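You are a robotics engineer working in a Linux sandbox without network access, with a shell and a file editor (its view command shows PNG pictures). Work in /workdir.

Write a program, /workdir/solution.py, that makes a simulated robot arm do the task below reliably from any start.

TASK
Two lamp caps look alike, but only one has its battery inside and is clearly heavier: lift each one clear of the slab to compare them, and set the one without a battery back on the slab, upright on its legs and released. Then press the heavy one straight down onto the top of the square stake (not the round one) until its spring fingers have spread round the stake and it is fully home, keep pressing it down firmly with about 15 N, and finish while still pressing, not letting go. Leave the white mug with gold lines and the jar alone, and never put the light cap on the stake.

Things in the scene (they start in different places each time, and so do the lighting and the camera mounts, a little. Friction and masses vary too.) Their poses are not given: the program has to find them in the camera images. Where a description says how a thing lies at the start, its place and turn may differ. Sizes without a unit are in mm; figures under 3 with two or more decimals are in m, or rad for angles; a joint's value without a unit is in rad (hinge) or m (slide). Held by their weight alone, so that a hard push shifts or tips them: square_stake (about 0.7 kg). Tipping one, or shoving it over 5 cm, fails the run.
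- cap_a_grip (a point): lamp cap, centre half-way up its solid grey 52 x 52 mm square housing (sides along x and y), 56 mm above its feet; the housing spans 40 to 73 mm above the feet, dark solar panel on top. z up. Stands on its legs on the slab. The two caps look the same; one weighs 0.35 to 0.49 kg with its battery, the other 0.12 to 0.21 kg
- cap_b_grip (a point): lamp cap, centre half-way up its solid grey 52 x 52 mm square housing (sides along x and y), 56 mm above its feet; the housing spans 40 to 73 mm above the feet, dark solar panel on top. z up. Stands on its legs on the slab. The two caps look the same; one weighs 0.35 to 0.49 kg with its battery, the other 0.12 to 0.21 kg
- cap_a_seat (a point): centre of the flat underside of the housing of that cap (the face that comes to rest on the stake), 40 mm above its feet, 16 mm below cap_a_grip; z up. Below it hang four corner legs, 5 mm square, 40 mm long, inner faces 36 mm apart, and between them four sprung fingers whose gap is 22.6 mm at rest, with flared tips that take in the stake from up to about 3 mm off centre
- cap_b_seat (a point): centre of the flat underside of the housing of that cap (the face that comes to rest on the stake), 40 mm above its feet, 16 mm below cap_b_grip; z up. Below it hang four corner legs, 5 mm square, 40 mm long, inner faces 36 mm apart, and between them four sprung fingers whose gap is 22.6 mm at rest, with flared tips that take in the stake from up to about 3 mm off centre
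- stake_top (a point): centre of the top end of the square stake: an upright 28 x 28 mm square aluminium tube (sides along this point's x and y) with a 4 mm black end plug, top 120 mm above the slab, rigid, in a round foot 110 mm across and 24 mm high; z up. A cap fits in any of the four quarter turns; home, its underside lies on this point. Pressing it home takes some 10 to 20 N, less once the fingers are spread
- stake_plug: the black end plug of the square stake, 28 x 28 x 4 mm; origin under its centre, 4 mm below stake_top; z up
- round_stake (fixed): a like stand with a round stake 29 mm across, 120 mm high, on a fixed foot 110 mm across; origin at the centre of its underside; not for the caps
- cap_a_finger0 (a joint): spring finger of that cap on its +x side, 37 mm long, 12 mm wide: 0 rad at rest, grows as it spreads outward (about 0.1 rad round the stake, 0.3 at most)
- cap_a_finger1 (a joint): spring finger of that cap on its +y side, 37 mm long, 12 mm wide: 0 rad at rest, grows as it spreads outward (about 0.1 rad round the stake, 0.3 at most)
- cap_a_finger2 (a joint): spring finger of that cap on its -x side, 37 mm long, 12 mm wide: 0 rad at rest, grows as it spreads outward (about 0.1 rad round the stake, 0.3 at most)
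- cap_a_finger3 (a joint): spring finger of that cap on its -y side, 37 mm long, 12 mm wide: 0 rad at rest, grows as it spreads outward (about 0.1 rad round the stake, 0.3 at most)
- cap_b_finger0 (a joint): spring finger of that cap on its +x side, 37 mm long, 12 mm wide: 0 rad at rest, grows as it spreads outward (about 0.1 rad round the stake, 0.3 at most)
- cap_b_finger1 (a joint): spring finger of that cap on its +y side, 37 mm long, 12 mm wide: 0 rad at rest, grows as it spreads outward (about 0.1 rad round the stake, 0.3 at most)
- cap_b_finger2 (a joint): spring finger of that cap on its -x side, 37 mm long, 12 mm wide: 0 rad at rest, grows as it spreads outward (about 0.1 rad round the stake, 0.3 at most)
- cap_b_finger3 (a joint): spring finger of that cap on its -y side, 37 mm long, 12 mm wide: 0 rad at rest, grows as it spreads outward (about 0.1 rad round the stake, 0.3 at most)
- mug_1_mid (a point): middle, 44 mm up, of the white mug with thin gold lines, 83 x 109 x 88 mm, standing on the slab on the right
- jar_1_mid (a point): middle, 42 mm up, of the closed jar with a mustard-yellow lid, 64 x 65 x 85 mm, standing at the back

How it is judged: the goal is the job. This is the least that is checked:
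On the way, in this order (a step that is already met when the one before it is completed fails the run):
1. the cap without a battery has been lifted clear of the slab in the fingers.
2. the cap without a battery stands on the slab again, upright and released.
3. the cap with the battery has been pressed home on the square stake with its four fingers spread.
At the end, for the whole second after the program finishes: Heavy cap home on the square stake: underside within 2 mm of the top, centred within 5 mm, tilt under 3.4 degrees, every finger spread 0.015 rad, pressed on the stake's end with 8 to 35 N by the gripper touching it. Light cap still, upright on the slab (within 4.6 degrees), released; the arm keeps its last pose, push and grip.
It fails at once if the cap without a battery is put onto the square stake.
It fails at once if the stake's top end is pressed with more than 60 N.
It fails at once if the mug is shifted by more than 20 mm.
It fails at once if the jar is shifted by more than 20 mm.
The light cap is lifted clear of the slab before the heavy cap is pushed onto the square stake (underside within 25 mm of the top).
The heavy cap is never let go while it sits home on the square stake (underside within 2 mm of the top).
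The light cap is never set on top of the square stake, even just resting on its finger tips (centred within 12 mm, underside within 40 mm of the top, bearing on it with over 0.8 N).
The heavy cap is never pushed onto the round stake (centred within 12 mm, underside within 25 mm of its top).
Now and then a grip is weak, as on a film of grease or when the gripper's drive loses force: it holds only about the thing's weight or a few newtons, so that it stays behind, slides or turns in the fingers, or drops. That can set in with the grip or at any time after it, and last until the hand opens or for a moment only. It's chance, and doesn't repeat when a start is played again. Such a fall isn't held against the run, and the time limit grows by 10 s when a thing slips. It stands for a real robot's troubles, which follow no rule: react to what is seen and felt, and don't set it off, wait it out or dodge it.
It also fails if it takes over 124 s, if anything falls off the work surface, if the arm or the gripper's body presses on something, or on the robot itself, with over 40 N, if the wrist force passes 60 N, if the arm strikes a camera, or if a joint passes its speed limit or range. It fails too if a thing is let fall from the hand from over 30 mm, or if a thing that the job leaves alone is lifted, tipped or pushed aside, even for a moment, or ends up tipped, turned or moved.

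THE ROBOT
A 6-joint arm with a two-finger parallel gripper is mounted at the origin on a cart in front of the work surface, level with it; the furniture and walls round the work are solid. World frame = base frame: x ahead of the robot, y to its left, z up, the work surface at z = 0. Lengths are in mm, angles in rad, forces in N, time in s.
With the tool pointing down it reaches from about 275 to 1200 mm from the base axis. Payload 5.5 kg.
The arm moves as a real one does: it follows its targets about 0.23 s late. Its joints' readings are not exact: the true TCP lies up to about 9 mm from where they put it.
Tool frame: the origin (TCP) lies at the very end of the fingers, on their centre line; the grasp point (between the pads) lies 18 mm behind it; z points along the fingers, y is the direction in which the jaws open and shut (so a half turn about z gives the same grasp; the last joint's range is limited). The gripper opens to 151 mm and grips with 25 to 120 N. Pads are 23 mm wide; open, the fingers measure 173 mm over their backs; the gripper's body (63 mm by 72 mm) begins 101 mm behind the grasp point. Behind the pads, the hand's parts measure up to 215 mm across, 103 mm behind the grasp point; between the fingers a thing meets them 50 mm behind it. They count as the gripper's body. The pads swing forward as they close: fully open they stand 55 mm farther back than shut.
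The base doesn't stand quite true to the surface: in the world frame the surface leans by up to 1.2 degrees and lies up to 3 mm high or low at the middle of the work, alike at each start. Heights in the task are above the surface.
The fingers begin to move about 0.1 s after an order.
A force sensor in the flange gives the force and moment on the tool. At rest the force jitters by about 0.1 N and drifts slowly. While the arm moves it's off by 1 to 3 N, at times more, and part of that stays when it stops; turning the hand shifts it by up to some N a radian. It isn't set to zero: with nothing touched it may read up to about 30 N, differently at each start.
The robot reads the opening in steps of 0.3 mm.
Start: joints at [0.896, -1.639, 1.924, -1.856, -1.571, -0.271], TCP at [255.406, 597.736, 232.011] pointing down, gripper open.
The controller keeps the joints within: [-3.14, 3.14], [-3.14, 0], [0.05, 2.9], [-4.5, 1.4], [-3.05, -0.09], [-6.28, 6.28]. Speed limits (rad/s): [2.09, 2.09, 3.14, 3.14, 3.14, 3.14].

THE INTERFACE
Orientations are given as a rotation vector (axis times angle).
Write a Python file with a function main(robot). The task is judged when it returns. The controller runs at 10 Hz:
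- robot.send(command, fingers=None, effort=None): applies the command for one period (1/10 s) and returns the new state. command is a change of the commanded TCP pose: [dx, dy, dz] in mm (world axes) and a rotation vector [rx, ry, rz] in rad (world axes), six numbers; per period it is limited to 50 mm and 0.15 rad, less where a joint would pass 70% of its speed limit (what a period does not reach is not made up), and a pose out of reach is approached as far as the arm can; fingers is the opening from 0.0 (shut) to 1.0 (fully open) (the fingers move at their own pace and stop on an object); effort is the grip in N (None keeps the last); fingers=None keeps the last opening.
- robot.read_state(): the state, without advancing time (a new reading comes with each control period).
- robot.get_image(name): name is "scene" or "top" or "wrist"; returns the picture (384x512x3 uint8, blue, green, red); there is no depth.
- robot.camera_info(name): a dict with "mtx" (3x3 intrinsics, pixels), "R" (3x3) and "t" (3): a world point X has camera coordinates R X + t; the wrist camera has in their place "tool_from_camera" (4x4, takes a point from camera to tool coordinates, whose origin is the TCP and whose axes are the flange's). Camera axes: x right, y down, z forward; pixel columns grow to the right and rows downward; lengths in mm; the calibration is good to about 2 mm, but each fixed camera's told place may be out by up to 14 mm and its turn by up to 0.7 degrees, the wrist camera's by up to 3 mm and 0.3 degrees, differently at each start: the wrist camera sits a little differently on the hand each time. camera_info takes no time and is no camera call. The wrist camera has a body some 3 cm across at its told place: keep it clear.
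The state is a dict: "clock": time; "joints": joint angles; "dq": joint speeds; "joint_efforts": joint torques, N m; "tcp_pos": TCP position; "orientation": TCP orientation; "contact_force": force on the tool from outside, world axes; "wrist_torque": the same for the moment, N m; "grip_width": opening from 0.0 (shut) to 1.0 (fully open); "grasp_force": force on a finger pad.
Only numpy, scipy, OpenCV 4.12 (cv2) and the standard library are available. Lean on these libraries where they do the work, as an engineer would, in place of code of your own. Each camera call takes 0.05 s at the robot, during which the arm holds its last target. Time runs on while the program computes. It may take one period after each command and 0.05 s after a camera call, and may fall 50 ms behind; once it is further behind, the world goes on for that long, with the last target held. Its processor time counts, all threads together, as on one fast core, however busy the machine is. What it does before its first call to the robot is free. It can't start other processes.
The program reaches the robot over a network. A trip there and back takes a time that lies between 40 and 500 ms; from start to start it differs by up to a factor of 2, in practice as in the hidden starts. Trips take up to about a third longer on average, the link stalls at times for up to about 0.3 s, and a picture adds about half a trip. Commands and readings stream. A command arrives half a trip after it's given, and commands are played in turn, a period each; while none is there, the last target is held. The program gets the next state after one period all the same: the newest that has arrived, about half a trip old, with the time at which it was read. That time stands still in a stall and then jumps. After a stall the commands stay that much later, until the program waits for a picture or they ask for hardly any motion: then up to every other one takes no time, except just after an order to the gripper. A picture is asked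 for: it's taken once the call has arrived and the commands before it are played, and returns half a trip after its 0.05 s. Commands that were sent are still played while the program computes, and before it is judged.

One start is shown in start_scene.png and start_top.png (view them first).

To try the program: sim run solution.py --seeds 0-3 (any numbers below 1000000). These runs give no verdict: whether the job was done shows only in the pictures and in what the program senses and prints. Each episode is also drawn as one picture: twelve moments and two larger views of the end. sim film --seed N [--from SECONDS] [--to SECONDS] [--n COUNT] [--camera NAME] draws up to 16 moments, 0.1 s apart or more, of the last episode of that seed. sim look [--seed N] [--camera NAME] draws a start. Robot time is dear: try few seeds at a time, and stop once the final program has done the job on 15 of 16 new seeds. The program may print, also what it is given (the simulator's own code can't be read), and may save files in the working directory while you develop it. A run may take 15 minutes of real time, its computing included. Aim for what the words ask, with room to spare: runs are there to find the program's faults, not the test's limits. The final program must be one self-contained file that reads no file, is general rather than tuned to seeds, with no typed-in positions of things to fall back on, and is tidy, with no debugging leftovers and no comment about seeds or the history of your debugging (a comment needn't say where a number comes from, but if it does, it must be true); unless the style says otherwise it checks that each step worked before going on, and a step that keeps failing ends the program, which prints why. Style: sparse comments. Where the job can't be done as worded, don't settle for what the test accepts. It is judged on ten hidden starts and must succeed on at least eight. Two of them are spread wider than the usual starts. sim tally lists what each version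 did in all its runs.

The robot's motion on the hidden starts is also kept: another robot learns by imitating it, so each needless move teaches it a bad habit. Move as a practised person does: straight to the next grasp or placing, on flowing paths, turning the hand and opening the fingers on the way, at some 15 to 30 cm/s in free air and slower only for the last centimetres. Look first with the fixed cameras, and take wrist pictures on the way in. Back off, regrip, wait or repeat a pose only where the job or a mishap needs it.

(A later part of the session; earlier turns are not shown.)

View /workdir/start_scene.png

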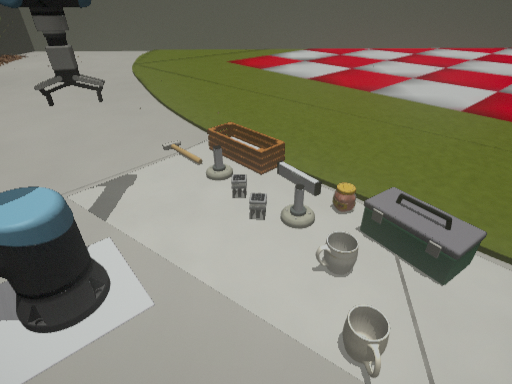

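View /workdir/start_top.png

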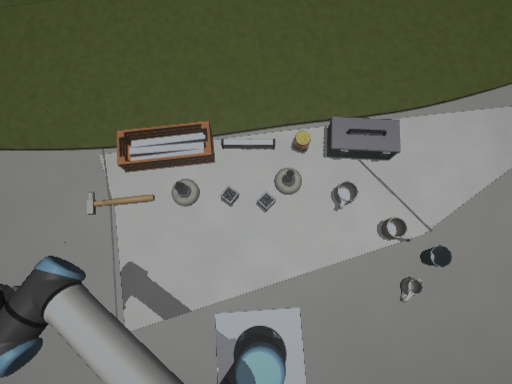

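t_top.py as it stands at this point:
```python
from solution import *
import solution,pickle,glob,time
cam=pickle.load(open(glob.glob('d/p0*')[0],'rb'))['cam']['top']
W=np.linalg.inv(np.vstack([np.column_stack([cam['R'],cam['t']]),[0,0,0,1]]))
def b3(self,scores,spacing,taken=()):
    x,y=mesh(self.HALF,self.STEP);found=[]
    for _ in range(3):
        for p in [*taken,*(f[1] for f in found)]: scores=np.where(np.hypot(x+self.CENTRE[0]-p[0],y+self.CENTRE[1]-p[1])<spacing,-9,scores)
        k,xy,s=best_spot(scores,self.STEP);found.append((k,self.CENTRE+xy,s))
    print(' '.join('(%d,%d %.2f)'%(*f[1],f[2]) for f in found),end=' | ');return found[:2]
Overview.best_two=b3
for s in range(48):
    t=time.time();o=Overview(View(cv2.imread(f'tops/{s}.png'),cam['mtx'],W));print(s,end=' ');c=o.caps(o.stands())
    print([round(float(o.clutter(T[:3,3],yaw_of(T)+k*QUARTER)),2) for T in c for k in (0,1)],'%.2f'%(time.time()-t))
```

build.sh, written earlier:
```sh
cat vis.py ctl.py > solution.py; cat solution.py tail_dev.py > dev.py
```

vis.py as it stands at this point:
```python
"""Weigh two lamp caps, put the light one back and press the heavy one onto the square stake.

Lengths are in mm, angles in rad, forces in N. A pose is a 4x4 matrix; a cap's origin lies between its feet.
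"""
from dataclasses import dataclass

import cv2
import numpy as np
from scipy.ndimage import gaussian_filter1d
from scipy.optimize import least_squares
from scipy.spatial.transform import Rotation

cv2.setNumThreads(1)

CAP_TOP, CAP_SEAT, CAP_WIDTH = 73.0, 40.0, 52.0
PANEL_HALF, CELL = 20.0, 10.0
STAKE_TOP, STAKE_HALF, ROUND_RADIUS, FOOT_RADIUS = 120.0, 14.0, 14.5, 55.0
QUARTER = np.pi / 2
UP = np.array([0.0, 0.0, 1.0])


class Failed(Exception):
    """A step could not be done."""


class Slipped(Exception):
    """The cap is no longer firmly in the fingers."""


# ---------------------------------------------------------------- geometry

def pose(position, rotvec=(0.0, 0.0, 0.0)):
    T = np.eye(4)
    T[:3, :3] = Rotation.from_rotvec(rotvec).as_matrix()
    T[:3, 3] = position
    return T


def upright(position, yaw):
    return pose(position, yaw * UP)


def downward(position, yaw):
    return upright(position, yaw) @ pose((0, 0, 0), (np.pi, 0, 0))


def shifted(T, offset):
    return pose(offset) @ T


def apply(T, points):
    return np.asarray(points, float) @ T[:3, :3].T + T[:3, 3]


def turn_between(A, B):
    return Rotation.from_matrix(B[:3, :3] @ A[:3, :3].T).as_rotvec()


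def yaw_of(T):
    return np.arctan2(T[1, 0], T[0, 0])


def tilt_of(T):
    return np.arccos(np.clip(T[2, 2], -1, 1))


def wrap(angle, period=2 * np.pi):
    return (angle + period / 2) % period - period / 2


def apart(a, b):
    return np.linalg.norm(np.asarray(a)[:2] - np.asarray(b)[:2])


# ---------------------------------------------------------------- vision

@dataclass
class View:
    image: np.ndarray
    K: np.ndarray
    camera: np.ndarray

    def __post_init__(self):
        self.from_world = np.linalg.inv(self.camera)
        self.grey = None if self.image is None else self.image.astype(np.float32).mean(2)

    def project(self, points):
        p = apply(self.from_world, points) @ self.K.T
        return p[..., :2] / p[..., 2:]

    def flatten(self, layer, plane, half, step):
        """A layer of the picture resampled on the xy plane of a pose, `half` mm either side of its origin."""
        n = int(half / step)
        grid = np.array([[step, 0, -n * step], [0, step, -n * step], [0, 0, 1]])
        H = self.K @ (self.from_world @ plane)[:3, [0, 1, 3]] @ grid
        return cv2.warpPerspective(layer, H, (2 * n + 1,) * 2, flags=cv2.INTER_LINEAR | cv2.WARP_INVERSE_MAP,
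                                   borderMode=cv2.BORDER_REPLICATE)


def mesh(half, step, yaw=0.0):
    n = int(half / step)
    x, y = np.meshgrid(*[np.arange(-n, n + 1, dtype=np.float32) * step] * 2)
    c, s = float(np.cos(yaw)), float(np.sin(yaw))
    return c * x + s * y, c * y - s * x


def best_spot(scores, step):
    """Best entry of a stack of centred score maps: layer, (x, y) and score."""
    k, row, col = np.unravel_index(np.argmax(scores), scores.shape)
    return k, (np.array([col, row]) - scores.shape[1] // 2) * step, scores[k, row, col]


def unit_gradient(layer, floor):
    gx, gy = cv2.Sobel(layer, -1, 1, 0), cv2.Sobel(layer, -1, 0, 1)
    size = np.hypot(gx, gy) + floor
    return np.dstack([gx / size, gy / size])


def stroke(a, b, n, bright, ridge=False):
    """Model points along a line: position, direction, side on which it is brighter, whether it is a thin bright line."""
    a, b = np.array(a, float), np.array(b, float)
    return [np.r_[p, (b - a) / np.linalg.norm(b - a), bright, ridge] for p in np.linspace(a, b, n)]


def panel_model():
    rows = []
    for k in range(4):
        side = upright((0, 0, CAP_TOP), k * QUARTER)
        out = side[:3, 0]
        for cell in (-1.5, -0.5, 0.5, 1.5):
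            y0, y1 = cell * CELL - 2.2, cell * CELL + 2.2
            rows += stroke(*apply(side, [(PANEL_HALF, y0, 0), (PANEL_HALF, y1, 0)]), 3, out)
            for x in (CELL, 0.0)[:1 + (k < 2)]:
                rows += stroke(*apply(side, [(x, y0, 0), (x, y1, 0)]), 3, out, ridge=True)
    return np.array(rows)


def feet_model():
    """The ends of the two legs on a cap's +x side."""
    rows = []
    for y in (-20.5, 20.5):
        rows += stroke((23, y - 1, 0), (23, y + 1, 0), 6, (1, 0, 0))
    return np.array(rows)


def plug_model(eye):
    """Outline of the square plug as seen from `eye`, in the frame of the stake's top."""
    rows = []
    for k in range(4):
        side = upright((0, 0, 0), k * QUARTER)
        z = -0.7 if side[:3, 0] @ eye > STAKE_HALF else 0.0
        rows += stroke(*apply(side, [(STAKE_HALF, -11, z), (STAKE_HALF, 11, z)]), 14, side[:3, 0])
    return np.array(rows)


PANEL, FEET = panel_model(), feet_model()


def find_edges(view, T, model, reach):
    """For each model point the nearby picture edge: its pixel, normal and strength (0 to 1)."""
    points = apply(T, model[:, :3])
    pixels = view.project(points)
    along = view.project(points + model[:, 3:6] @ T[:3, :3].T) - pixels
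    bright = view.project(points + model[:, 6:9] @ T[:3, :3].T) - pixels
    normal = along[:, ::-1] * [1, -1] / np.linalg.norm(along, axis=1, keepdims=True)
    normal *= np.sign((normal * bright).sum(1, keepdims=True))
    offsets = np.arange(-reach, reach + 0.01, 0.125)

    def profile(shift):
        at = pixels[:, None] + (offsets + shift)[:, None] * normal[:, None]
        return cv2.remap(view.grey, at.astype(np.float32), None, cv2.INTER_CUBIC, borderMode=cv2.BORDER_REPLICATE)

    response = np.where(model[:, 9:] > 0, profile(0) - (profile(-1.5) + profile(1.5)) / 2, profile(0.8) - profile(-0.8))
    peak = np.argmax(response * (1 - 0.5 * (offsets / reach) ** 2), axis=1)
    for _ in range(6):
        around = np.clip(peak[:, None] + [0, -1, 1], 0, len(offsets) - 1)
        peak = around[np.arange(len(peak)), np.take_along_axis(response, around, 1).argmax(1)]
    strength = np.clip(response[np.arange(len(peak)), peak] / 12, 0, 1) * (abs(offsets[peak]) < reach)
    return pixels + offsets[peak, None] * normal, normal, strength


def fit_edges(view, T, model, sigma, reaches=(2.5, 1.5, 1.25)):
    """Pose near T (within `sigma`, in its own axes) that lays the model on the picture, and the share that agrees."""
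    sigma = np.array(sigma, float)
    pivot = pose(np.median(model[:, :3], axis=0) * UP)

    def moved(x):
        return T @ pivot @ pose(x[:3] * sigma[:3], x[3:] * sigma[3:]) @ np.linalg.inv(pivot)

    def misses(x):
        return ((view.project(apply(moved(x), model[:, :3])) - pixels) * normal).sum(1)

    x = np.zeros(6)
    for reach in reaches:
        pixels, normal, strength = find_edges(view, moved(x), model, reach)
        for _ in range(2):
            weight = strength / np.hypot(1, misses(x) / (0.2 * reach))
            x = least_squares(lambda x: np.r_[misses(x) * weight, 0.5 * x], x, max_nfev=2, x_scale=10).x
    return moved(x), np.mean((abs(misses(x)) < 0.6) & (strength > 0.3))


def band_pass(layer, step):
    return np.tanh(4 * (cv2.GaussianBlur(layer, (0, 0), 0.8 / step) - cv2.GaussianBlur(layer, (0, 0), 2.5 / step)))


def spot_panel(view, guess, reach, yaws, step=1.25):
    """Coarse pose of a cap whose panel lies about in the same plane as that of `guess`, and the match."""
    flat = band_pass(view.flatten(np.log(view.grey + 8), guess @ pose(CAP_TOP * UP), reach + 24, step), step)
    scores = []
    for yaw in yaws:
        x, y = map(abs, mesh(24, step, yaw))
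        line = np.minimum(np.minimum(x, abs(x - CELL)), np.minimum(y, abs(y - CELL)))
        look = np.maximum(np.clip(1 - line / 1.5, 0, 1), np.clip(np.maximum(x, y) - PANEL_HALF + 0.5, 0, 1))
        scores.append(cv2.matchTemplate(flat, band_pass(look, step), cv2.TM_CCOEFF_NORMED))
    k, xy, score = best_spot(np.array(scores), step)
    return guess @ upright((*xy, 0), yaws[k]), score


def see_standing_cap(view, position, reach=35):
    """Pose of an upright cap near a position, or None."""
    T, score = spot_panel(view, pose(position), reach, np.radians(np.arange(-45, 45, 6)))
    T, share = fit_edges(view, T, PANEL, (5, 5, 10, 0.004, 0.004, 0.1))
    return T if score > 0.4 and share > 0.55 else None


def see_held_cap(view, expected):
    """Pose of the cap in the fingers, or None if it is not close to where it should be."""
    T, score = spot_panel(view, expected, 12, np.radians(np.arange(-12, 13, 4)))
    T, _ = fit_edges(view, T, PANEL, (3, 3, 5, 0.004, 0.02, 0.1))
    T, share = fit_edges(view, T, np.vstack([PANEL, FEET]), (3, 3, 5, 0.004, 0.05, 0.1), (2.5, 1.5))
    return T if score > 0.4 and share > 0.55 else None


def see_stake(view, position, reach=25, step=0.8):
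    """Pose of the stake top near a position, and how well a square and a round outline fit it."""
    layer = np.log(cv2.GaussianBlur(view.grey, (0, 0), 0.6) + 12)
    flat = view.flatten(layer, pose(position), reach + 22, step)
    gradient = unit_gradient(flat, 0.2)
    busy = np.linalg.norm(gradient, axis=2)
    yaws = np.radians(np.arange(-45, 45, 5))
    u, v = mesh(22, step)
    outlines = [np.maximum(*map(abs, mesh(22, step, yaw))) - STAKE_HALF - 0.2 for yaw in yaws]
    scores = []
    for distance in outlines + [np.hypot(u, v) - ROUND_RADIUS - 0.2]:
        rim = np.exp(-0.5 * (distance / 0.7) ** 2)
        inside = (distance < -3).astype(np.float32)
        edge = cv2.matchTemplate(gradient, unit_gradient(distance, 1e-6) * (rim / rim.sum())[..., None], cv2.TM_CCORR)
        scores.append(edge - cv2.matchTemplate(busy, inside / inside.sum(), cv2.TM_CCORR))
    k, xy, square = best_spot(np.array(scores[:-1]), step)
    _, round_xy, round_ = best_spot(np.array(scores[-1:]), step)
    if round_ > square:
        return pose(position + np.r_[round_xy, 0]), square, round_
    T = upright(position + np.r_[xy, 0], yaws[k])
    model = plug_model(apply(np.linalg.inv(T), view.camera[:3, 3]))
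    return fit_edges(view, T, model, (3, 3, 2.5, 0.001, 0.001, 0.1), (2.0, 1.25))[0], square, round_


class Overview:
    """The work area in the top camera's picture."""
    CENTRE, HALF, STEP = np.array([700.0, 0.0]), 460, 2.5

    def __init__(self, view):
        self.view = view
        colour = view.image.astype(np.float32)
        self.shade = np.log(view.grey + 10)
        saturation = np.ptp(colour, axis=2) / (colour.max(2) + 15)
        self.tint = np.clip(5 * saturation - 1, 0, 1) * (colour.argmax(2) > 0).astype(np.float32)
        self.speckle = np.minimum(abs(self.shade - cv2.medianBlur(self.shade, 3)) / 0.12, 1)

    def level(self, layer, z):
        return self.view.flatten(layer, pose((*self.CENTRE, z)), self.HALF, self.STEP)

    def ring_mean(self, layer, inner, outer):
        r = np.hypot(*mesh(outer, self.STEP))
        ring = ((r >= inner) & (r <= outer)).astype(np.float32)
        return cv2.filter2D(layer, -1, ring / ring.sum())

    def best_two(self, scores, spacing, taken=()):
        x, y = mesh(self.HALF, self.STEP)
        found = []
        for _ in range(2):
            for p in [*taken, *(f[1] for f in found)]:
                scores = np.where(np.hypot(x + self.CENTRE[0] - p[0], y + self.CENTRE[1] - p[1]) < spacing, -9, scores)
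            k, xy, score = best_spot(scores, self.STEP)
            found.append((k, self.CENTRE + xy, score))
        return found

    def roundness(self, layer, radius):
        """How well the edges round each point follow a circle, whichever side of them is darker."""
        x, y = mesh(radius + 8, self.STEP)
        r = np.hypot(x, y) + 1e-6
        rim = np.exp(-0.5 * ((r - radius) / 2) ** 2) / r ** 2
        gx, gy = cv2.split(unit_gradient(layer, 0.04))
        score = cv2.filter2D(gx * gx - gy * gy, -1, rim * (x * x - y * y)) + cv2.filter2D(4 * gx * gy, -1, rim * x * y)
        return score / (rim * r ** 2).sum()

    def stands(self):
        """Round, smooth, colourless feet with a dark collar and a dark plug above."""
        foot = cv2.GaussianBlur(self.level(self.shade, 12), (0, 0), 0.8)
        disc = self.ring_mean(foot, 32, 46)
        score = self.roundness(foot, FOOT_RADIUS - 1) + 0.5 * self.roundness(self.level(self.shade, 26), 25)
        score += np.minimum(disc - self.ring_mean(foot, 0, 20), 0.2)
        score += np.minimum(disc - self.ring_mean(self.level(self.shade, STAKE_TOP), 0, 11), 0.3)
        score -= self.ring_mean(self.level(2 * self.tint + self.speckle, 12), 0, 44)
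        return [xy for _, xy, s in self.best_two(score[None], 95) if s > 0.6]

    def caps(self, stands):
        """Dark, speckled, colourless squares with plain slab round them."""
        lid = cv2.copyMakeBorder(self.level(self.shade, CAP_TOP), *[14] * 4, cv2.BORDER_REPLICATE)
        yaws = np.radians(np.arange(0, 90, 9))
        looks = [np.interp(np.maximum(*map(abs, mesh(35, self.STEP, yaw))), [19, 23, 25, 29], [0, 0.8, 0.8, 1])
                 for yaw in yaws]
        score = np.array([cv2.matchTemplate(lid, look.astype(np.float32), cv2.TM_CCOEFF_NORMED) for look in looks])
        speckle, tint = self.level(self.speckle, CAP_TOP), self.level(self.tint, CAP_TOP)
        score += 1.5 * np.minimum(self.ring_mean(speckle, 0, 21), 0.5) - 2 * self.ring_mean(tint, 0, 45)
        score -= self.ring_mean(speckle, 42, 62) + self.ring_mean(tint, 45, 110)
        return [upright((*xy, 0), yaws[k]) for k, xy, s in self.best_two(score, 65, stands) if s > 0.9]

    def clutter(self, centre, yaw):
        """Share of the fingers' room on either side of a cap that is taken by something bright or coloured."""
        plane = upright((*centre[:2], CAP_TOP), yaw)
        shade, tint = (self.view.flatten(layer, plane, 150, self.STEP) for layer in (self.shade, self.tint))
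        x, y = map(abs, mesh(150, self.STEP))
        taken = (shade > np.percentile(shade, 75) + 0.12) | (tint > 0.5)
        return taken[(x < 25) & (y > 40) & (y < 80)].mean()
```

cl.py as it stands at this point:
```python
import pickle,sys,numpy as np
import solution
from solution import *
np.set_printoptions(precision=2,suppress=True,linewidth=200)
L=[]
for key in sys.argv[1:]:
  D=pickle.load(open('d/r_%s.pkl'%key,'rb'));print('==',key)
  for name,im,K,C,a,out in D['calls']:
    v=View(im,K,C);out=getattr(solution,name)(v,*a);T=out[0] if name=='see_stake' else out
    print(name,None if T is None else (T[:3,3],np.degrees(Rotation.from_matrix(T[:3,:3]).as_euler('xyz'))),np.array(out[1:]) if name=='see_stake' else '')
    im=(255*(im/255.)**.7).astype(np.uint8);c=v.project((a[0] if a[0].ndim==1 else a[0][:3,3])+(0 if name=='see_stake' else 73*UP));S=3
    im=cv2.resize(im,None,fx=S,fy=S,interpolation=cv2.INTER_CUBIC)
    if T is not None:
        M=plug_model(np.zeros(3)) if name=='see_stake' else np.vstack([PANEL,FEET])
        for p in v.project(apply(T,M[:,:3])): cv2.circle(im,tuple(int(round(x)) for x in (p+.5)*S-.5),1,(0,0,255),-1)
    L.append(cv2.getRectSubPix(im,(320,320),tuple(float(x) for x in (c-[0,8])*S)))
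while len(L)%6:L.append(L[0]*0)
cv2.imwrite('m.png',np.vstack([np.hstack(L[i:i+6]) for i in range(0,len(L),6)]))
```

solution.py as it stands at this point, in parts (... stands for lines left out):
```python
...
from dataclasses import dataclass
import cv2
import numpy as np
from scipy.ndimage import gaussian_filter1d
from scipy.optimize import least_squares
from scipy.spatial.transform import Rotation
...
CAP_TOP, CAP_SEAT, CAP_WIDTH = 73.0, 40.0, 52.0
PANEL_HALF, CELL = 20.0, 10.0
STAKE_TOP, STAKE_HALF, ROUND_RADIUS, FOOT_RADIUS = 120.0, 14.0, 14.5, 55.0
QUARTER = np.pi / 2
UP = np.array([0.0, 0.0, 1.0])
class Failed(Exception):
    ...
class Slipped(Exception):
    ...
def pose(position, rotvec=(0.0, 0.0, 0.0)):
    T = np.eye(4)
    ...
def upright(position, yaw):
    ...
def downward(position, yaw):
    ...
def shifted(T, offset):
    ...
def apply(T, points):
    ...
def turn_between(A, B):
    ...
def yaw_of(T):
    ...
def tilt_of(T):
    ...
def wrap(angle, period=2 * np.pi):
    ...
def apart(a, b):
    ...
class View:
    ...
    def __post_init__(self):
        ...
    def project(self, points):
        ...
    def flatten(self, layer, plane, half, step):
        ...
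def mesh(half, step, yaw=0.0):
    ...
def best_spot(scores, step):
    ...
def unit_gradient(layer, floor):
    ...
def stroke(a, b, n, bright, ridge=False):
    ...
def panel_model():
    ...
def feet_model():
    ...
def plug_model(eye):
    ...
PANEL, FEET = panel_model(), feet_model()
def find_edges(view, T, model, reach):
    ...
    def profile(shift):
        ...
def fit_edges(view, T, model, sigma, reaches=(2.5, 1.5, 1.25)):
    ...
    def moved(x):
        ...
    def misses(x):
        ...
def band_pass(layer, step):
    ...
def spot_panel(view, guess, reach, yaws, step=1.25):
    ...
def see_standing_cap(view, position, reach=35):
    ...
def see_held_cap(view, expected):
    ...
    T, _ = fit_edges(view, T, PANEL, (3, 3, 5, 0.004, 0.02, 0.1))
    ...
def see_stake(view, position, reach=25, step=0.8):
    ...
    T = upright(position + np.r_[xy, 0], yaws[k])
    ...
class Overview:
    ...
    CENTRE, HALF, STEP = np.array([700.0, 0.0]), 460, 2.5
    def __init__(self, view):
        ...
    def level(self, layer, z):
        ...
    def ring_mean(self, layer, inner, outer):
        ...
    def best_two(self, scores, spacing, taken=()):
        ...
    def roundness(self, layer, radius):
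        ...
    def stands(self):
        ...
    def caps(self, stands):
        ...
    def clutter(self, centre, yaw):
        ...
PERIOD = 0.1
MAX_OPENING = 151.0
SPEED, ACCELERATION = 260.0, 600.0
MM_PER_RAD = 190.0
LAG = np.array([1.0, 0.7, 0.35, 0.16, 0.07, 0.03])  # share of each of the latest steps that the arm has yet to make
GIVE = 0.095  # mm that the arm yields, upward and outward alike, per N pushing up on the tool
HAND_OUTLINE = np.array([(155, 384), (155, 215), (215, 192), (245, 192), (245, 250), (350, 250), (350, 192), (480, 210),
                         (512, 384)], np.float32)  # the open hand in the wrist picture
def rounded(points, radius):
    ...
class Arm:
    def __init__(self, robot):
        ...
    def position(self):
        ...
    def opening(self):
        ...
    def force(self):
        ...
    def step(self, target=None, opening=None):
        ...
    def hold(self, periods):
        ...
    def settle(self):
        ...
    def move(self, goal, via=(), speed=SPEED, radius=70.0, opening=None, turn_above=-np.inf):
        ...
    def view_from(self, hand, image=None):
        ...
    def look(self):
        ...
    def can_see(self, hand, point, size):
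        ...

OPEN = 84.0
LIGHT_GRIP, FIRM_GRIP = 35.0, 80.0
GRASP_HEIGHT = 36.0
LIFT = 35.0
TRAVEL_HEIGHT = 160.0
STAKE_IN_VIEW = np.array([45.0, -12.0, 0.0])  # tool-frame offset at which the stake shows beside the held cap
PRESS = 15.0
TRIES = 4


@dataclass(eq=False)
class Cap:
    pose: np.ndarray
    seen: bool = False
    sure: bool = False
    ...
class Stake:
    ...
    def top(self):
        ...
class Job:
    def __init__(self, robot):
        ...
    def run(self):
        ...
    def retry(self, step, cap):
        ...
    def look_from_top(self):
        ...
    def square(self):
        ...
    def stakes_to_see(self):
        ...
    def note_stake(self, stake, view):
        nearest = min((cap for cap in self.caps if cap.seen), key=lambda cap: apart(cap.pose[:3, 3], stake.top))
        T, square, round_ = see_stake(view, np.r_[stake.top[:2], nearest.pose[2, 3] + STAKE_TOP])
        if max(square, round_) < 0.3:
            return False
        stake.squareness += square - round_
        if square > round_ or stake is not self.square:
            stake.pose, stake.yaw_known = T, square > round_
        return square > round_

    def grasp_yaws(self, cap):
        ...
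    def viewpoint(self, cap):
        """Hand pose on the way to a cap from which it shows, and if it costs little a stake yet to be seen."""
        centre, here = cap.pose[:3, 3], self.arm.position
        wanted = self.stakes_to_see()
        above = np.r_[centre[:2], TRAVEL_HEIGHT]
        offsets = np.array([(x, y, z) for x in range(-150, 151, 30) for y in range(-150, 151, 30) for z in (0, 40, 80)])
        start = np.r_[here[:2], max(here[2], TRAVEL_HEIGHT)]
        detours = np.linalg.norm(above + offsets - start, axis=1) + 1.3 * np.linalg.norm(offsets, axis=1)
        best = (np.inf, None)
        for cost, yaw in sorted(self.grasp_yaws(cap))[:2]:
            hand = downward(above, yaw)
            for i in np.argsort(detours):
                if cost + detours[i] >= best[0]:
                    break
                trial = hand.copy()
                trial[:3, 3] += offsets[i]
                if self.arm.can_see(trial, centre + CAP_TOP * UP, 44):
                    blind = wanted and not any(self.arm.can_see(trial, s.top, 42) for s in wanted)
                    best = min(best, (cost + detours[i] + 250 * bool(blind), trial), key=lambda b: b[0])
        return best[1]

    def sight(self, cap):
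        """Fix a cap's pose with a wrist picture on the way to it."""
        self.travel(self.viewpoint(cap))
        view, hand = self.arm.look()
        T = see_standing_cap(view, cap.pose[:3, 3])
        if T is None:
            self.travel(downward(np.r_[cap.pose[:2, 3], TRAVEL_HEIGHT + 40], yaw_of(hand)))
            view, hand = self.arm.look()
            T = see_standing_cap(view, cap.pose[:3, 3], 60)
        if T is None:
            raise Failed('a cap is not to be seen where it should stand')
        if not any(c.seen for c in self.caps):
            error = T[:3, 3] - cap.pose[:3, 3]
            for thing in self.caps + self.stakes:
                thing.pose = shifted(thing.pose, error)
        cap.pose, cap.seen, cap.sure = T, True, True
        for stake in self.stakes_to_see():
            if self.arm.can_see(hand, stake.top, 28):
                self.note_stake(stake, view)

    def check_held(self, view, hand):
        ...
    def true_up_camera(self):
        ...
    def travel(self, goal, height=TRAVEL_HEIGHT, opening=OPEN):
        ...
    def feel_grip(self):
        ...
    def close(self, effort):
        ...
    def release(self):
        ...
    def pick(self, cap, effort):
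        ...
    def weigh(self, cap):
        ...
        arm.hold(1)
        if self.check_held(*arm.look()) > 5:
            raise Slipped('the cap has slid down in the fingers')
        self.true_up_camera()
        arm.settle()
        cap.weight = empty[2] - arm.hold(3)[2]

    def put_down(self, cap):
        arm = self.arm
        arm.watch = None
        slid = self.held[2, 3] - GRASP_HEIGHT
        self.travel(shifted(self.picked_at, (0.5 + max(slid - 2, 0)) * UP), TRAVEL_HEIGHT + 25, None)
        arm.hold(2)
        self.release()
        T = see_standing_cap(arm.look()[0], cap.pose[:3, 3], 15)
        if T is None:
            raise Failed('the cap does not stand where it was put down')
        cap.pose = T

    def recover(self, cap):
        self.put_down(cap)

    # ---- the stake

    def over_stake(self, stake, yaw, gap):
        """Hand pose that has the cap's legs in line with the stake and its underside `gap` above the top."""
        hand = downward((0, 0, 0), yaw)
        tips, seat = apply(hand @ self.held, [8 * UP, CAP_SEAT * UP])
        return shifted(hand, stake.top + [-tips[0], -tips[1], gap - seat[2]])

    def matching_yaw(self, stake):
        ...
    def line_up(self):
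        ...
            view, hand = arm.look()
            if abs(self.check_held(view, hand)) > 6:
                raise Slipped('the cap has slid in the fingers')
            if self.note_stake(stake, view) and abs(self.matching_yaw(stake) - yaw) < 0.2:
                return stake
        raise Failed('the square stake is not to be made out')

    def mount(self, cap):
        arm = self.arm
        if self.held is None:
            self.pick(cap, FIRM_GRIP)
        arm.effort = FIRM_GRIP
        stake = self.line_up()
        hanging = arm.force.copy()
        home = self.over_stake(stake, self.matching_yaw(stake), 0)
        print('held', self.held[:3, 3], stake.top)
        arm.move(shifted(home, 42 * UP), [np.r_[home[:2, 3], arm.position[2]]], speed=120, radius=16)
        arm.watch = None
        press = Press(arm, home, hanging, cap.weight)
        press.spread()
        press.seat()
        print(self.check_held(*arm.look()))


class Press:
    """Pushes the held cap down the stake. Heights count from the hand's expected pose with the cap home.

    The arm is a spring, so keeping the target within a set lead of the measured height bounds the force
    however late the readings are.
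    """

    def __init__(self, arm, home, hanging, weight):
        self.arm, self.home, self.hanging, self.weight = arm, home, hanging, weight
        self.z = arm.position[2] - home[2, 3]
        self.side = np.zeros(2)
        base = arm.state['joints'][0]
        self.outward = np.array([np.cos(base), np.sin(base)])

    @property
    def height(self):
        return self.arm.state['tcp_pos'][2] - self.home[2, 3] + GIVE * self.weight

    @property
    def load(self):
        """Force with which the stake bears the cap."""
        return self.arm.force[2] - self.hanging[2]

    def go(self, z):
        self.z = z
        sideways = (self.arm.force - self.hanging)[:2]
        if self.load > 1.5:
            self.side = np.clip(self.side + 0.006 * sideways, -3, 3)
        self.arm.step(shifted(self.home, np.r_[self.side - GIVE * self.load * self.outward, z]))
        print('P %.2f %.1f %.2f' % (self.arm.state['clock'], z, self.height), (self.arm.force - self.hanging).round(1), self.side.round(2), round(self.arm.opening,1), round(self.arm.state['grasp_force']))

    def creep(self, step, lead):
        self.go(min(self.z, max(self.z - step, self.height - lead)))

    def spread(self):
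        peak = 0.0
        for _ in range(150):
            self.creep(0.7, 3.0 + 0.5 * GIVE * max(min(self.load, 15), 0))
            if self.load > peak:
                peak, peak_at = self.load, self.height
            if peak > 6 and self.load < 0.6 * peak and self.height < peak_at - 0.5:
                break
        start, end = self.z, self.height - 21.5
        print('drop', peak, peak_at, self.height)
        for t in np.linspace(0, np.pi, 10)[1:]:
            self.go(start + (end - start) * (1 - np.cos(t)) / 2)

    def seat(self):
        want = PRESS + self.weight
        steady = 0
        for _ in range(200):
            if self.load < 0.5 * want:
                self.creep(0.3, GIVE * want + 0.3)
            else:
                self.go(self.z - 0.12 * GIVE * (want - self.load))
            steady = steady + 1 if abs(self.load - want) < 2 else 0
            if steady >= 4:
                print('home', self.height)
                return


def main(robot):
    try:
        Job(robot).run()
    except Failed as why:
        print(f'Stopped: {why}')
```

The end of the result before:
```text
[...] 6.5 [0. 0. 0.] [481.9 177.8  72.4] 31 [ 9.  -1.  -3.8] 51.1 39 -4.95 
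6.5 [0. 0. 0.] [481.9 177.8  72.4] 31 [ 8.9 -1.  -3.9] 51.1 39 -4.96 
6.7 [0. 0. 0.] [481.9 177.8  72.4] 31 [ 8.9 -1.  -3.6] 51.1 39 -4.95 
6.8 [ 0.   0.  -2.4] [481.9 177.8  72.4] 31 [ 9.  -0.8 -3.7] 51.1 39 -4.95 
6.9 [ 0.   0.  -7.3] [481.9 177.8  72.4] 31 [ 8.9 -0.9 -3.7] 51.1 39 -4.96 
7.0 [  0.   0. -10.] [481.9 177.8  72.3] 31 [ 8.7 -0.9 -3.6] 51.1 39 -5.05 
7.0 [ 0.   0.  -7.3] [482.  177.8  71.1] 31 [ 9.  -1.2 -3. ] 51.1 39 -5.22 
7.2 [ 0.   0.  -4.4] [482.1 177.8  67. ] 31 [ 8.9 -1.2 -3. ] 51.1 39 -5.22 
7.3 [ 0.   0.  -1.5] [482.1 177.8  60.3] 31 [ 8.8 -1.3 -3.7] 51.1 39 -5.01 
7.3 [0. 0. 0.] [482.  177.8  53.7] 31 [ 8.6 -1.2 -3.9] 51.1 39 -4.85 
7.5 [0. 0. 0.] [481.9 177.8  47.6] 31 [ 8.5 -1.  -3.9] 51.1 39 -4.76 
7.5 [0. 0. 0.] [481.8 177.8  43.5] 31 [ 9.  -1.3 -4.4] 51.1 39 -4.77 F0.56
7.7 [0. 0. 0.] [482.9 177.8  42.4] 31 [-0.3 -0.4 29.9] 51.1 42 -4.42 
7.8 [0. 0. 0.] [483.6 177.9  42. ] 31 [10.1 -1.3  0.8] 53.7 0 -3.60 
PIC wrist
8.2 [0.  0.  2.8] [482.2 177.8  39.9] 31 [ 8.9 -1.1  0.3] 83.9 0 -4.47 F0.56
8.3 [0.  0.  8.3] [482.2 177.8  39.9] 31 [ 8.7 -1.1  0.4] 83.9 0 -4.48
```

```bash
cd /workdir; cat > ed.py <<'E'
class F:
    def __init__(s,n): s.n=n;s.s=open(n).read()
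    def rep(s,a,b):
        assert s.s.count(a)==1,(s.s.count(a),a);s.s=s.s.replace(a,b);open(s.n,'w').write(s.s)
    def between(s,a,b,new):
        i=s.s.index(a);j=s.s.index(b,i);s.s=s.s[:i]+new+s.s[j:];open(s.n,'w').write(s.s)
E
python3 - <<'E'
from ed import F
v=F('vis.py')
v.between("def see_stake(","class Overview",'''def edge_field(layers, floor):
    """Edge direction (as a doubled angle, so that it is blind to which side is darker) times edge strength."""
    gx, gy = (np.atleast_3d(cv2.Sobel(layers, -1, *order)) for order in ((1, 0), (0, 1)))
    total = (gx * gx + gy * gy).sum(2) + floor ** 2
    return np.dstack([(gx * gx - gy * gy).sum(2) / total, (2 * gx * gy).sum(2) / total])


def outline_match(field, distance, width):
    """How well the edges of a field follow the zero line of a distance map, for each shift of it."""
    rim = np.exp(-0.5 * (distance / width) ** 2)
    return cv2.matchTemplate(field, edge_field(distance, 1e-3) * (rim / rim.sum())[..., None], cv2.TM_CCORR)


def see_stake(view, position, reach=24, step=0.8):
    """Pose of the stake top near a position, and how well a square and a round outline fit it."""
    blue, green, red = cv2.split(np.log(cv2.GaussianBlur(view.image.astype(np.float32), (0, 0), 0.7) + 20))
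    layers = np.dstack([(blue + green + red) / 3, blue - red])
    foot = edge_field(view.flatten(layers, pose(position - (STAKE_TOP - 12) * UP), reach + 64, 2 * step), 0.15)
    foot = outline_match(foot, np.hypot(*mesh(64, 2 * step)) - FOOT_RADIUS + 0.5, 1.5)
    flat = view.flatten(layers, pose(position), reach + 24, step)
    field = edge_field(flat, 0.12)
    foot = cv2.dilate(cv2.resize(foot, (len(field) - len(mesh(24, step)[0]) + 1,) * 2), np.ones((11, 11)))
    yaws = np.radians(np.arange(-45, 45, 5))
    outlines = [np.maximum(*map(abs, mesh(24, step, yaw))) - STAKE_HALF for yaw in yaws]
    outlines.append(np.hypot(*mesh(24, step)) - ROUND_RADIUS)
    fits = np.array([outline_match(field, distance, 0.7) for distance in outlines])
    k, xy, square = best_spot(fits[:-1] + foot, step)
    _, round_xy, round_ = best_spot(fits[-1:] + foot, step)
    square, round_ = square - foot.max(), round_ - foot.max()
    if round_ > square:
        return pose(position + np.r_[round_xy, 0]), square, round_
    T = upright(position + np.r_[xy, 0], yaws[k])
    return fit_edges(view, T, PLUG, (3, 3, 2.5, 0.001, 0.001, 0.1), (1.5, 1.25))[0], square, round_


''')
v.between("def plug_model","def find_edges",'''def plug_model():
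    rows = []
    for k in range(4):
        side = upright((0, 0, 0), k * QUARTER)
        rows += stroke(*apply(side, [(STAKE_HALF, -11, 0), (STAKE_HALF, 11, 0)]), 14, side[:3, 0])
    return np.array(rows)


PANEL, FEET, PLUG = panel_model(), feet_model(), plug_model()


''')
v.between("    def roundness(","    def stands",'''    def roundness(self, layer, radius):
        distance = np.hypot(*mesh(radius + 8, self.STEP)) - radius
        field = cv2.copyMakeBorder(edge_field(layer, 0.06), *[len(distance) // 2] * 4, cv2.BORDER_CONSTANT)
        return outline_match(field, distance, 2.0)

''')
v.between("def unit_gradient","def stroke","")
E
sed -i 's/plug_model(np.zeros(3))/PLUG/' cl.py; sh build.sh; python3 t_top.py | cut -d'|' -f1 | awk '{print $1,$3,$5,$7}' | column -c 200
cat > st.py <<'E'
import pickle,sys,glob,time,numpy as np
from solution import *
np.set_printoptions(precision=2,suppress=True,linewidth=200)
L=[]
for f in (['d/r_%s.pkl'%k for k in sys.argv[1:]] or sorted(glob.glob('d/r_*'))):
  D=pickle.load(open(f,'rb'))
  for name,im,K,C,a,out in D['calls']:
    if name!='see_stake':continue
    v=View(im,K,C);t=time.time();T,sq,ro=see_stake(v,*a)
    print(len(L),f[4:-4],T[:3,3],'%.1f'%np.degrees(yaw_of(T)),'sq %.2f ro %.2f'%(sq,ro),'d',T[:3,3]-a[0],'%.2f'%(time.time()-t))
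    im=cv2.resize((255*(im/255.)**.7).astype(np.uint8),None,fx=3,fy=3,interpolation=cv2.INTER_CUBIC)
    P=PLUG[::2,:3] if sq>ro else np.array([(14.5*np.cos(x),14.5*np.sin(x),0) for x in np.arange(0,6.28,.3)])
    for p in v.project(apply(T,P)): cv2.circle(im,tuple(int(round(x)) for x in (p+.5)*3-.5),1,(0,0,255),-1)
    im=cv2.getRectSubPix(im,(200,200),tuple(float(x) for x in v.project(a[0])*3));cv2.putText(im,str(len(L)),(2,14),0,.5,(0,255,0));L.append(im)
while len(L)%8:L.append(L[0]*0)
cv2.imwrite('m.png',np.vstack([np.hstack(L[i:i+8]) for i in range(0,len(L),8)]))
E
python3 st.py
```

View /workdir/m.png

```text
0 399900 [628.29 166.11 119.42] 0.0 sq 0.48 ro 0.93 d [1.6 0.8 0. ] 0.11
1 399900 [673.9  -95.02 127.04] 13.4 sq 0.88 ro 0.57 d [-7.8   4.67  3.52] 0.14
2 399900 [674.2  -93.78 125.23] 12.5 sq 0.85 ro 0.59 d [-0.63  1.71  1.7 ] 0.12
3 58062 [564.37 270.39 122.08] 0.0 sq 0.50 ro 0.66 d [0.8 0.  0. ] 0.10
4 58062 [ 656.86 -197.45  127.37] 6.1 sq 0.87 ro 0.48 d [-4.21 -5.34  5.29] 0.13
5 58062 [ 657.85 -198.92  127.66] 5.4 sq 0.86 ro 0.57 d [ 0.97 -1.    5.58] 0.13
6 831475 [668.17 113.86 120.99] 13.5 sq 0.84 ro 0.56 d [1.51 0.58 2.63] 0.13
7 831475 [667.07 113.6  122.87] 13.5 sq 0.80 ro 0.53 d [-1.58  0.3   2.84] 0.12
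8 893227 [557.83 -85.29 128.37] 0.0 sq 0.42 ro 0.59 d [-14.4  -5.6   0. ] 0.11
9 893227 [561.83 -86.89 129.47] 0.0 sq 0.45 ro 0.69 d [-10.4  -7.2   0. ] 0.10
10 893227 [603.85 173.29 124.22] 11.8 sq 0.69 ro 0.41 d [-8.38 -4.52  1.75] 0.13
11 893227 [603.64 172.54 122.4 ] 12.1 sq 0.70 ro 0.44 d [-8.59 -5.27 -0.06] 0.12
12 893227 [603.66 172.57 122.57] 12.2 sq 0.69 ro 0.44 d [-8.56 -5.24  0.11] 0.12
13 89654 [534.12 306.49 121.44] 0.0 sq 0.47 ro 0.74 d [-4.   5.6  0. ] 0.10
14 89654 [650.29 -61.5  122.07] 13.6 sq 0.86 ro 0.58 d [-0.34  2.61  0.38] 0.12
15 89654 [652.3  -62.35 124.23] 12.9 sq 0.76 ro 0.56 d [ 1.62 -0.97  2.53] 0.12
bash: column: command not found
```

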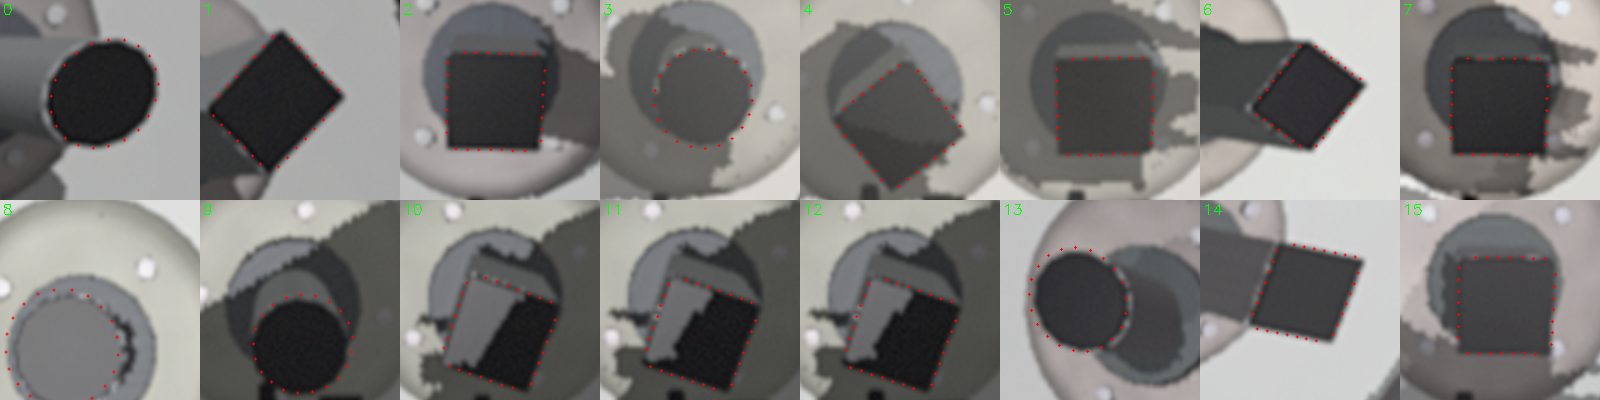

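```bash
cd /workdir; python3 - <<'E'
from ed import F
v=F('vis.py')
v.rep("120.0, 14.0, 14.5, 55.0","120.0, 14.0, 14.2, 55.0")
v.between("def see_held_cap","def edge_field",'''def see_held_cap(view, expected):
    """Pose of the cap in the fingers, which may have slid along its axis, or None."""
    for slide in (0, -11, 11, -22, 22, -33, 33):
        T, score = spot_panel(view, expected @ pose(slide * UP), 10, np.radians(np.arange(-8, 9, 4)))
        if score > 0.35:
            T, _ = fit_edges(view, T, PANEL, (3, 3, 6, 0.004, 0.03, 0.1))
            T, share = fit_edges(view, T, np.vstack([PANEL, FEET]), (3, 3, 5, 0.004, 0.05, 0.1), (2.5, 1.5))
            if share > 0.55:
                return T
    return None


''')
c=F('ctl.py')
c.rep("s.top, 42) for s in wanted)","s.top, margin) for s in wanted)")
c.rep("        best = (np.inf, None)\n","        margin = 38 if any(c.seen for c in self.caps) else 52\n        best = (np.inf, None)\n")
c.rep("stake.top, 28)","stake.top, 21)")
c.rep("< 0.3:\n            return False","< 0.45:\n            return False")
c.rep("< 0.12:","< 0.15:")
c.between("    def put_down(","    def recover",'''    def put_down(self, cap):
        """Stand the cap where it was picked up, slowly over the last millimetres in case it hangs lower than it did."""
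        arm = self.arm
        arm.watch = None
        spare = max(self.held[2, 3] - GRASP_HEIGHT + 2.0, 0.0)
        self.travel(shifted(self.picked_at, (0.4 + spare) * UP), TRAVEL_HEIGHT + 25, None)
        hanging = arm.force[2]
        steps = int(np.ceil(spare / 0.5))
        for _ in range(min(steps, 10)):
            if arm.force[2] - hanging < 5:
                arm.step(shifted(arm.target, -min(spare / steps, 0.5) * UP))
        arm.hold(max(2 - steps, 1))
        self.release()
        T = see_standing_cap(arm.look()[0], cap.pose[:3, 3], 15)
        if T is None:
            raise Failed('the cap does not stand where it was put down')
        cap.pose = T

''')
c.between("    def mount(","def main",'''    def mount(self, cap):
        arm = self.arm
        if self.held is None:
            self.pick(cap, FIRM_GRIP)
        arm.effort = FIRM_GRIP
        stake = self.line_up()
        hanging = arm.force.copy()
        home = self.over_stake(stake, self.matching_yaw(stake), 0)
        arm.move(shifted(home, 41 * UP), [np.r_[home[:2, 3], arm.position[2]]], speed=120, radius=16)
        arm.watch = None
        press = Press(arm, home, hanging, cap.weight)
        press.seat(press.spread())
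        print(self.check_held(*arm.look()))


class Press:
    """Pushes the held cap down the stake. Heights count from the hand's expected pose with the cap home.

    The arm is a spring, so keeping the target within a set lead of the measured height bounds the force
    however late the readings are.
    """

    def __init__(self, arm, home, hanging, weight):
        self.arm, self.home, self.hanging, self.weight = arm, home, hanging, weight
        self.z = arm.position[2] - home[2, 3]
        self.side = np.zeros(2)
        self.braced = 0.0
        base = arm.state['joints'][0]
        self.outward = np.array([np.cos(base), np.sin(base)])

    @property
    def height(self):
        return self.arm.state['tcp_pos'][2] - self.home[2, 3] + GIVE * self.weight

    @property
    def load(self):
        """Force with which the stake bears the cap."""
        return self.arm.force[2] - self.hanging[2]

    def go(self, z, brace=None):
        """One step that yields to side forces and braces against the arm's outward give."""
        self.z = z
        self.braced += 0.25 * (self.load - self.braced) if brace is None else 0.6 * (brace - self.braced)
        if self.load > 1.5:
            self.side = np.clip(self.side + 0.004 * (self.arm.force - self.hanging)[:2], -3, 3)
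        self.arm.step(shifted(self.home, np.r_[self.side - GIVE * self.braced * self.outward, z]))
        print('P %.2f %.1f %.2f' % (self.arm.state['clock'], z, self.height), (self.arm.force - self.hanging).round(1), self.side.round(2), round(self.arm.opening,1), round(self.arm.state['grasp_force']))

    def spread(self):
        """Creep until the spring fingers snap over the stake's end; returns the height at which the cap will be home."""
        peak = peak_height = 0.0
        for _ in range(250):
            self.go(min(self.z, max(self.z - 0.7, self.height - 3.3)))
            if self.load > peak:
                peak, peak_height = self.load, self.height
            if peak > self.weight + 3 and self.load < 0.65 * peak and self.height < peak_height - 0.5:
                print('drop', peak, peak_height, self.height)
                return peak_height - SNAP_TO_HOME

    def seat(self, home):
        """Slide down to just above home, then lean on the cap until the force is right and steady."""
        start, want = self.z, PRESS + self.weight
        for t in np.linspace(0, np.pi, 10)[1:]:
            self.go(start + (home + 0.5 - start) * (1 - np.cos(t)) / 2)
        lead, history = GIVE * want, []
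        for _ in range(300):
            if self.load > 0.6 * want:
                lead = np.clip(lead + 0.05 * GIVE * (want - self.load), 1, 3)
                self.go(self.height - lead, want)
            elif self.height < home - 2:
                self.go(min(self.z, max(self.z - 0.7, self.height - 3)))
            else:
                z = max(self.z - 0.3, min(self.height, home + 0.3) - lead)
                self.go(z, max(self.load, (home - z) / GIVE) if self.height > home - 0.5 else None)
            history.append((self.load, self.height))
            loads, heights = np.transpose(history[-4:])
            if len(history) > 4 and abs(loads - want).max() < 2.5 and np.ptp(heights) < 0.1:
                print('home', self.height, home)
                return


''')
c.rep("PRESS = 15.0\n","PRESS = 15.0\nSNAP_TO_HOME = 26.8  # travel from the greatest spreading force to home\n")
E
sh build.sh
cat > exp_palm.py <<'E'

_go = Press.go
def go(self, z, brace=None):
    if self.load > 4 and not hasattr(self, 'x'):
        self.x = 1; self.arm.step(opening=53.5); print('LOOSE')
    _go(self, z, brace)
Press.go = go
E
cat > exp_drop.py <<'E'

_lu = Job.line_up
def lu(self):
    arm = self.arm; st = dict(n=0)
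    def w():
        if arm.position[2] > 170:
            st['n'] += 1
            if st['n'] == 1: arm.watch = None; arm.step(opening=58)
    arm.watch = w
    try: _lu(self)
    except Slipped as e: print(e)
    arm.move(downward(arm.position + [0,0,60], yaw_of(arm.target)), opening=OPEN); arm.hold(3); arm.look()
    arm.move(downward((300,400,260), yaw_of(arm.target))); arm.hold(3); self.robot.get_image('top'); self.robot.get_image('scene')
    raise Failed('drop test')
Job.line_up = lu
E
cat dev.py exp_palm.py > e1.py; cat dev.py exp_drop.py > e2.py
sim run e1.py --seeds 6 > o1.txt; awk '!/^    P/ || NR%3==0' o1.txt;  sim run e2.py --seeds 7-9
```

```text
seed 6: ran (36.64 s, 0.09 s of it while the program computed)
  peaks (forces smoothed over 0.04 s; joint_speed as a share of its limit): {'wrist_N': 20.72, 'joint_speed': 0.27}
  printed:
    weights: 1.9 N and 4.4 N
    P 17.55 41.0 51.05 [ 0.3  0.4 -0.3] [0. 0.] 50.0 91
    P 17.85 40.8 42.32 [-0.2 -0.  -0.2] [0. 0.] 50.0 91
    P 18.15 38.7 41.13 [-0.1 -0.1 -0. ] [0. 0.] 50.0 91
    P 18.45 37.2 39.92 [-0.2 -0.3  0.2] [0. 0.] 50.0 91
    P 18.75 35.3 38.10 [ 0.  -0.2  0. ] [0. 0.] 50.0 91
    P 19.05 33.8 36.52 [-0.2  0.2 -0.1] [0. 0.] 50.0 91
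    P 19.35 32.1 34.82 [ 0.1 -0.1  0.3] [0. 0.] 50.0 91
    P 19.65 30.4 33.17 [-0.1 -0.1  0.3] [0. 0.] 50.0 91
    P 19.94 28.8 31.55 [-0.2 -0.   0.2] [0. 0.] 50.0 91
    P 20.25 27.1 29.89 [-1.1 -0.2  2.4] [0. 0.] 50.0 91
    LOOSE
    P 20.85 24.4 27.17 [-0.3 -0.2  3.9] [-0.02 -0.  ] 53.1 0
    P 21.15 23.1 25.88 [-0.1 -0.2  3.6] [-0.02 -0.  ] 53.4 0
    P 21.45 21.5 24.28 [-0.3 -0.1  4. ] [-0.02 -0.  ] 53.4 0
    P 21.75 20.1 22.87 [-0.2 -0.3  4.4] [-0.03 -0.01] 53.4 0
    P 22.05 18.5 21.36 [-0.1  0.1  3.7] [-0.03 -0.01] 53.4 0
    P 22.35 17.1 19.88 [-0.5  0.1  4. ] [-0.03 -0.  ] 53.4 0
    P 22.65 15.6 18.40 [-0.2  0.3  3.4] [-0.03 -0.  ] 53.4 0
    P 22.95 14.1 16.92 [-0.3  0.1  3.8] [-0.04 -0.  ] 53.4 0
    P 23.25 12.6 15.45 [-0.2 -0.2  4. ] [-0.04 -0.  ] 53.4 0
    P 23.55 11.2 13.96 [-0.3 -0.2  4. ] [-0.04 -0.01] 53.4 0
    P 23.85 9.7 12.49 [-0.1 -0.   3.8] [-0.05 -0.01] 53.4 0
    P 24.15 8.2 11.00 [-0.1 -0.1  3.8] [-0.05 -0.01] 53.4 0
    P 24.45 6.7 9.52 [-0.2 -0.4  3.6] [-0.05 -0.01] 53.4 0
    P 24.75 5.2 8.04 [-0.1 -0.   3.9] [-0.05 -0.01] 53.4 0
    P 25.05 3.8 6.57 [-0.1  0.1  4. ] [-0.05 -0.02] 53.4 0
    P 25.35 2.3 5.08 [-0.1  0.1  4.1] [-0.05 -0.02] 53.4 0
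    P 25.65 0.8 3.60 [0.1 0.1 3.5] [-0.05 -0.01] 53.4 0
    P 25.95 -0.7 2.12 [-0.2 -0.1  3.7] [-0.05 -0.01] 53.4 0
    P 26.25 -2.2 0.63 [0.1 0.  3.7] [-0.05 -0.01] 53.4 0
    P 26.55 -3.6 -0.83 [-0.4 -0.   3.9] [-0.05 -0.01] 53.4 0
    P 26.85 -5.1 -2.31 [-0.2  0.   4. ] [-0.06 -0.01] 53.4 0
    P 27.15 -6.6 -3.80 [ 0.  -0.   3.7] [-0.06 -0.01] 53.4 0
    P 27.45 -8.1 -5.28 [-0.1 -0.1  3.9] [-0.06 -0.02] 53.4 0
    P 27.75 -9.6 -6.76 [-0.5 -0.   3.8] [-0.06 -0.02] 53.4 0
    P 28.05 -11.0 -8.24 [-0.2 -0.1  3.7] [-0.06 -0.02] 53.4 0
    P 28.35 -12.5 -9.69 [0.3 0.1 4. ] [-0.07 -0.02] 53.4 0
    P 28.65 -13.9 -11.07 [ 0.2 -0.3  5.1] [-0.06 -0.02] 53.4 0
    P 28.95 -15.2 -12.27 [-0.5 -0.3  8.2] [-0.06 -0.02] 53.7 0
    P 29.25 -16.3 -13.26 [-0.4 -1.  12.2] [-0.07 -0.03] 53.7 0
    P 29.55 -17.5 -14.79 [ 0.6 -0.4  5.5] [-0.07 -0.04] 53.7 0
    drop 12.239567481844691 -13.255526383069203 -14.793074793668971
    P 29.75 -20.1 -15.87 [ 0.4 -0.2  3.8] [-0.07 -0.04] 53.4 0
    P 30.05 -30.5 -17.41 [0.  0.3 3.9] [-0.06 -0.04] 53.4 0
    P 30.35 -38.9 -23.78 [-0.1 -0.5  3.9] [-0.07 -0.04] 53.4 0
    P 30.65 -40.2 -33.70 [-0.2 -0.1  3.3] [-0.07 -0.05] 53.4 0
    P 30.95 -41.1 -38.67 [-0.9 -0.2  4.9] [-0.07 -0.05] 53.4 0
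    P 31.25 -41.6 -39.77 [-3.5 -0.9 10. ] [-0.09 -0.05] 53.7 0
    P 31.55 -42.1 -40.30 [-2.  -2.3 11.5] [-0.13 -0.07] 53.7 0
    P 31.85 -42.3 -40.45 [-0.2 -2.8 12.6] [-0.14 -0.1 ] 53.7 0
    P 32.15 -42.6 -40.64 [ 0.2 -2.9 14.9] [-0.14 -0.13] 53.7 0
    P 32.45 -42.8 -40.82 [-1.2 -2.4 17.7] [-0.15 -0.17] 53.7 0
    P 32.75 -43.0 -40.96 [-2.2 -1.3 20. ] [-0.17 -0.19] 53.7 0
    P 33.05 -43.1 -41.09 [-3.1 -0.4 21.5] [-0.2 -0.2] 53.7 0
    P 33.35 -43.2 -41.17 [-3.3  0.1 22.8] [-0.24 -0.21] 53.7 0
    P 33.65 -43.2 -41.22 [-3.8  0.2 24.1] [-0.29 -0.2 ] 53.7 0
    P 33.95 -43.1 -41.22 [-3.7  0.4 24.4] [-0.33 -0.2 ] 53.7 0
    P 34.25 -43.0 -41.20 [-2.4  0.1 22.9] [-0.37 -0.19] 53.7 0
    P 34.55 -43.0 -41.18 [-1.   0.1 21.3] [-0.4  -0.19] 53.7 0
    P 34.85 -42.9 -41.16 [ 0.  -0.2 19.7] [-0.41 -0.19] 53.7 0
    home -41.16076259681659 -40.05552638306921
    -41.37302580755171
    key 95587
seed 6 drawn, picture: /workdir/pics/film_8_6.png
1 run
seed 7: ran (28.49 s, 0.07 s of it while the program computed)
  peaks (forces smoothed over 0.04 s; joint_speed as a share of its limit): {'wrist_N': 33.24, 'joint_speed': 0.31}
  printed:
    weights: 4.2 N and 1.9 N
    the cap is not where it was gripped
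    Stopped: drop test
    key 251873
seed 8: ran (25.51 s, 0.22 s of it while the program computed)
  peaks (forces smoothed over 0.04 s; joint_speed as a share of its limit): {'wrist_N': 8.36, 'joint_speed': 0.25}
  printed:
    weights: 1.8 N and 4.2 N
    the cap is not where it was gripped
    Stopped: drop test
    key 320877
seed 9: ran (30.11 s, 0.12 s of it while the program computed)
  peaks (forces smoothed over 0.04 s; joint_speed as a share of its limit): {'wrist_N': 11.98, 'joint_speed': 0.26}
  printed:
    weights: 4.6 N and 1.8 N
    the cap is not where it was gripped
    Stopped: drop test
    key 546956
seed 7 drawn, picture: /workdir/pics/film_11_7.png
seed 8 drawn, picture: /workdir/pics/film_11_8.png
seed 9 drawn, picture: /workdir/pics/film_11_9.png
3 run
```

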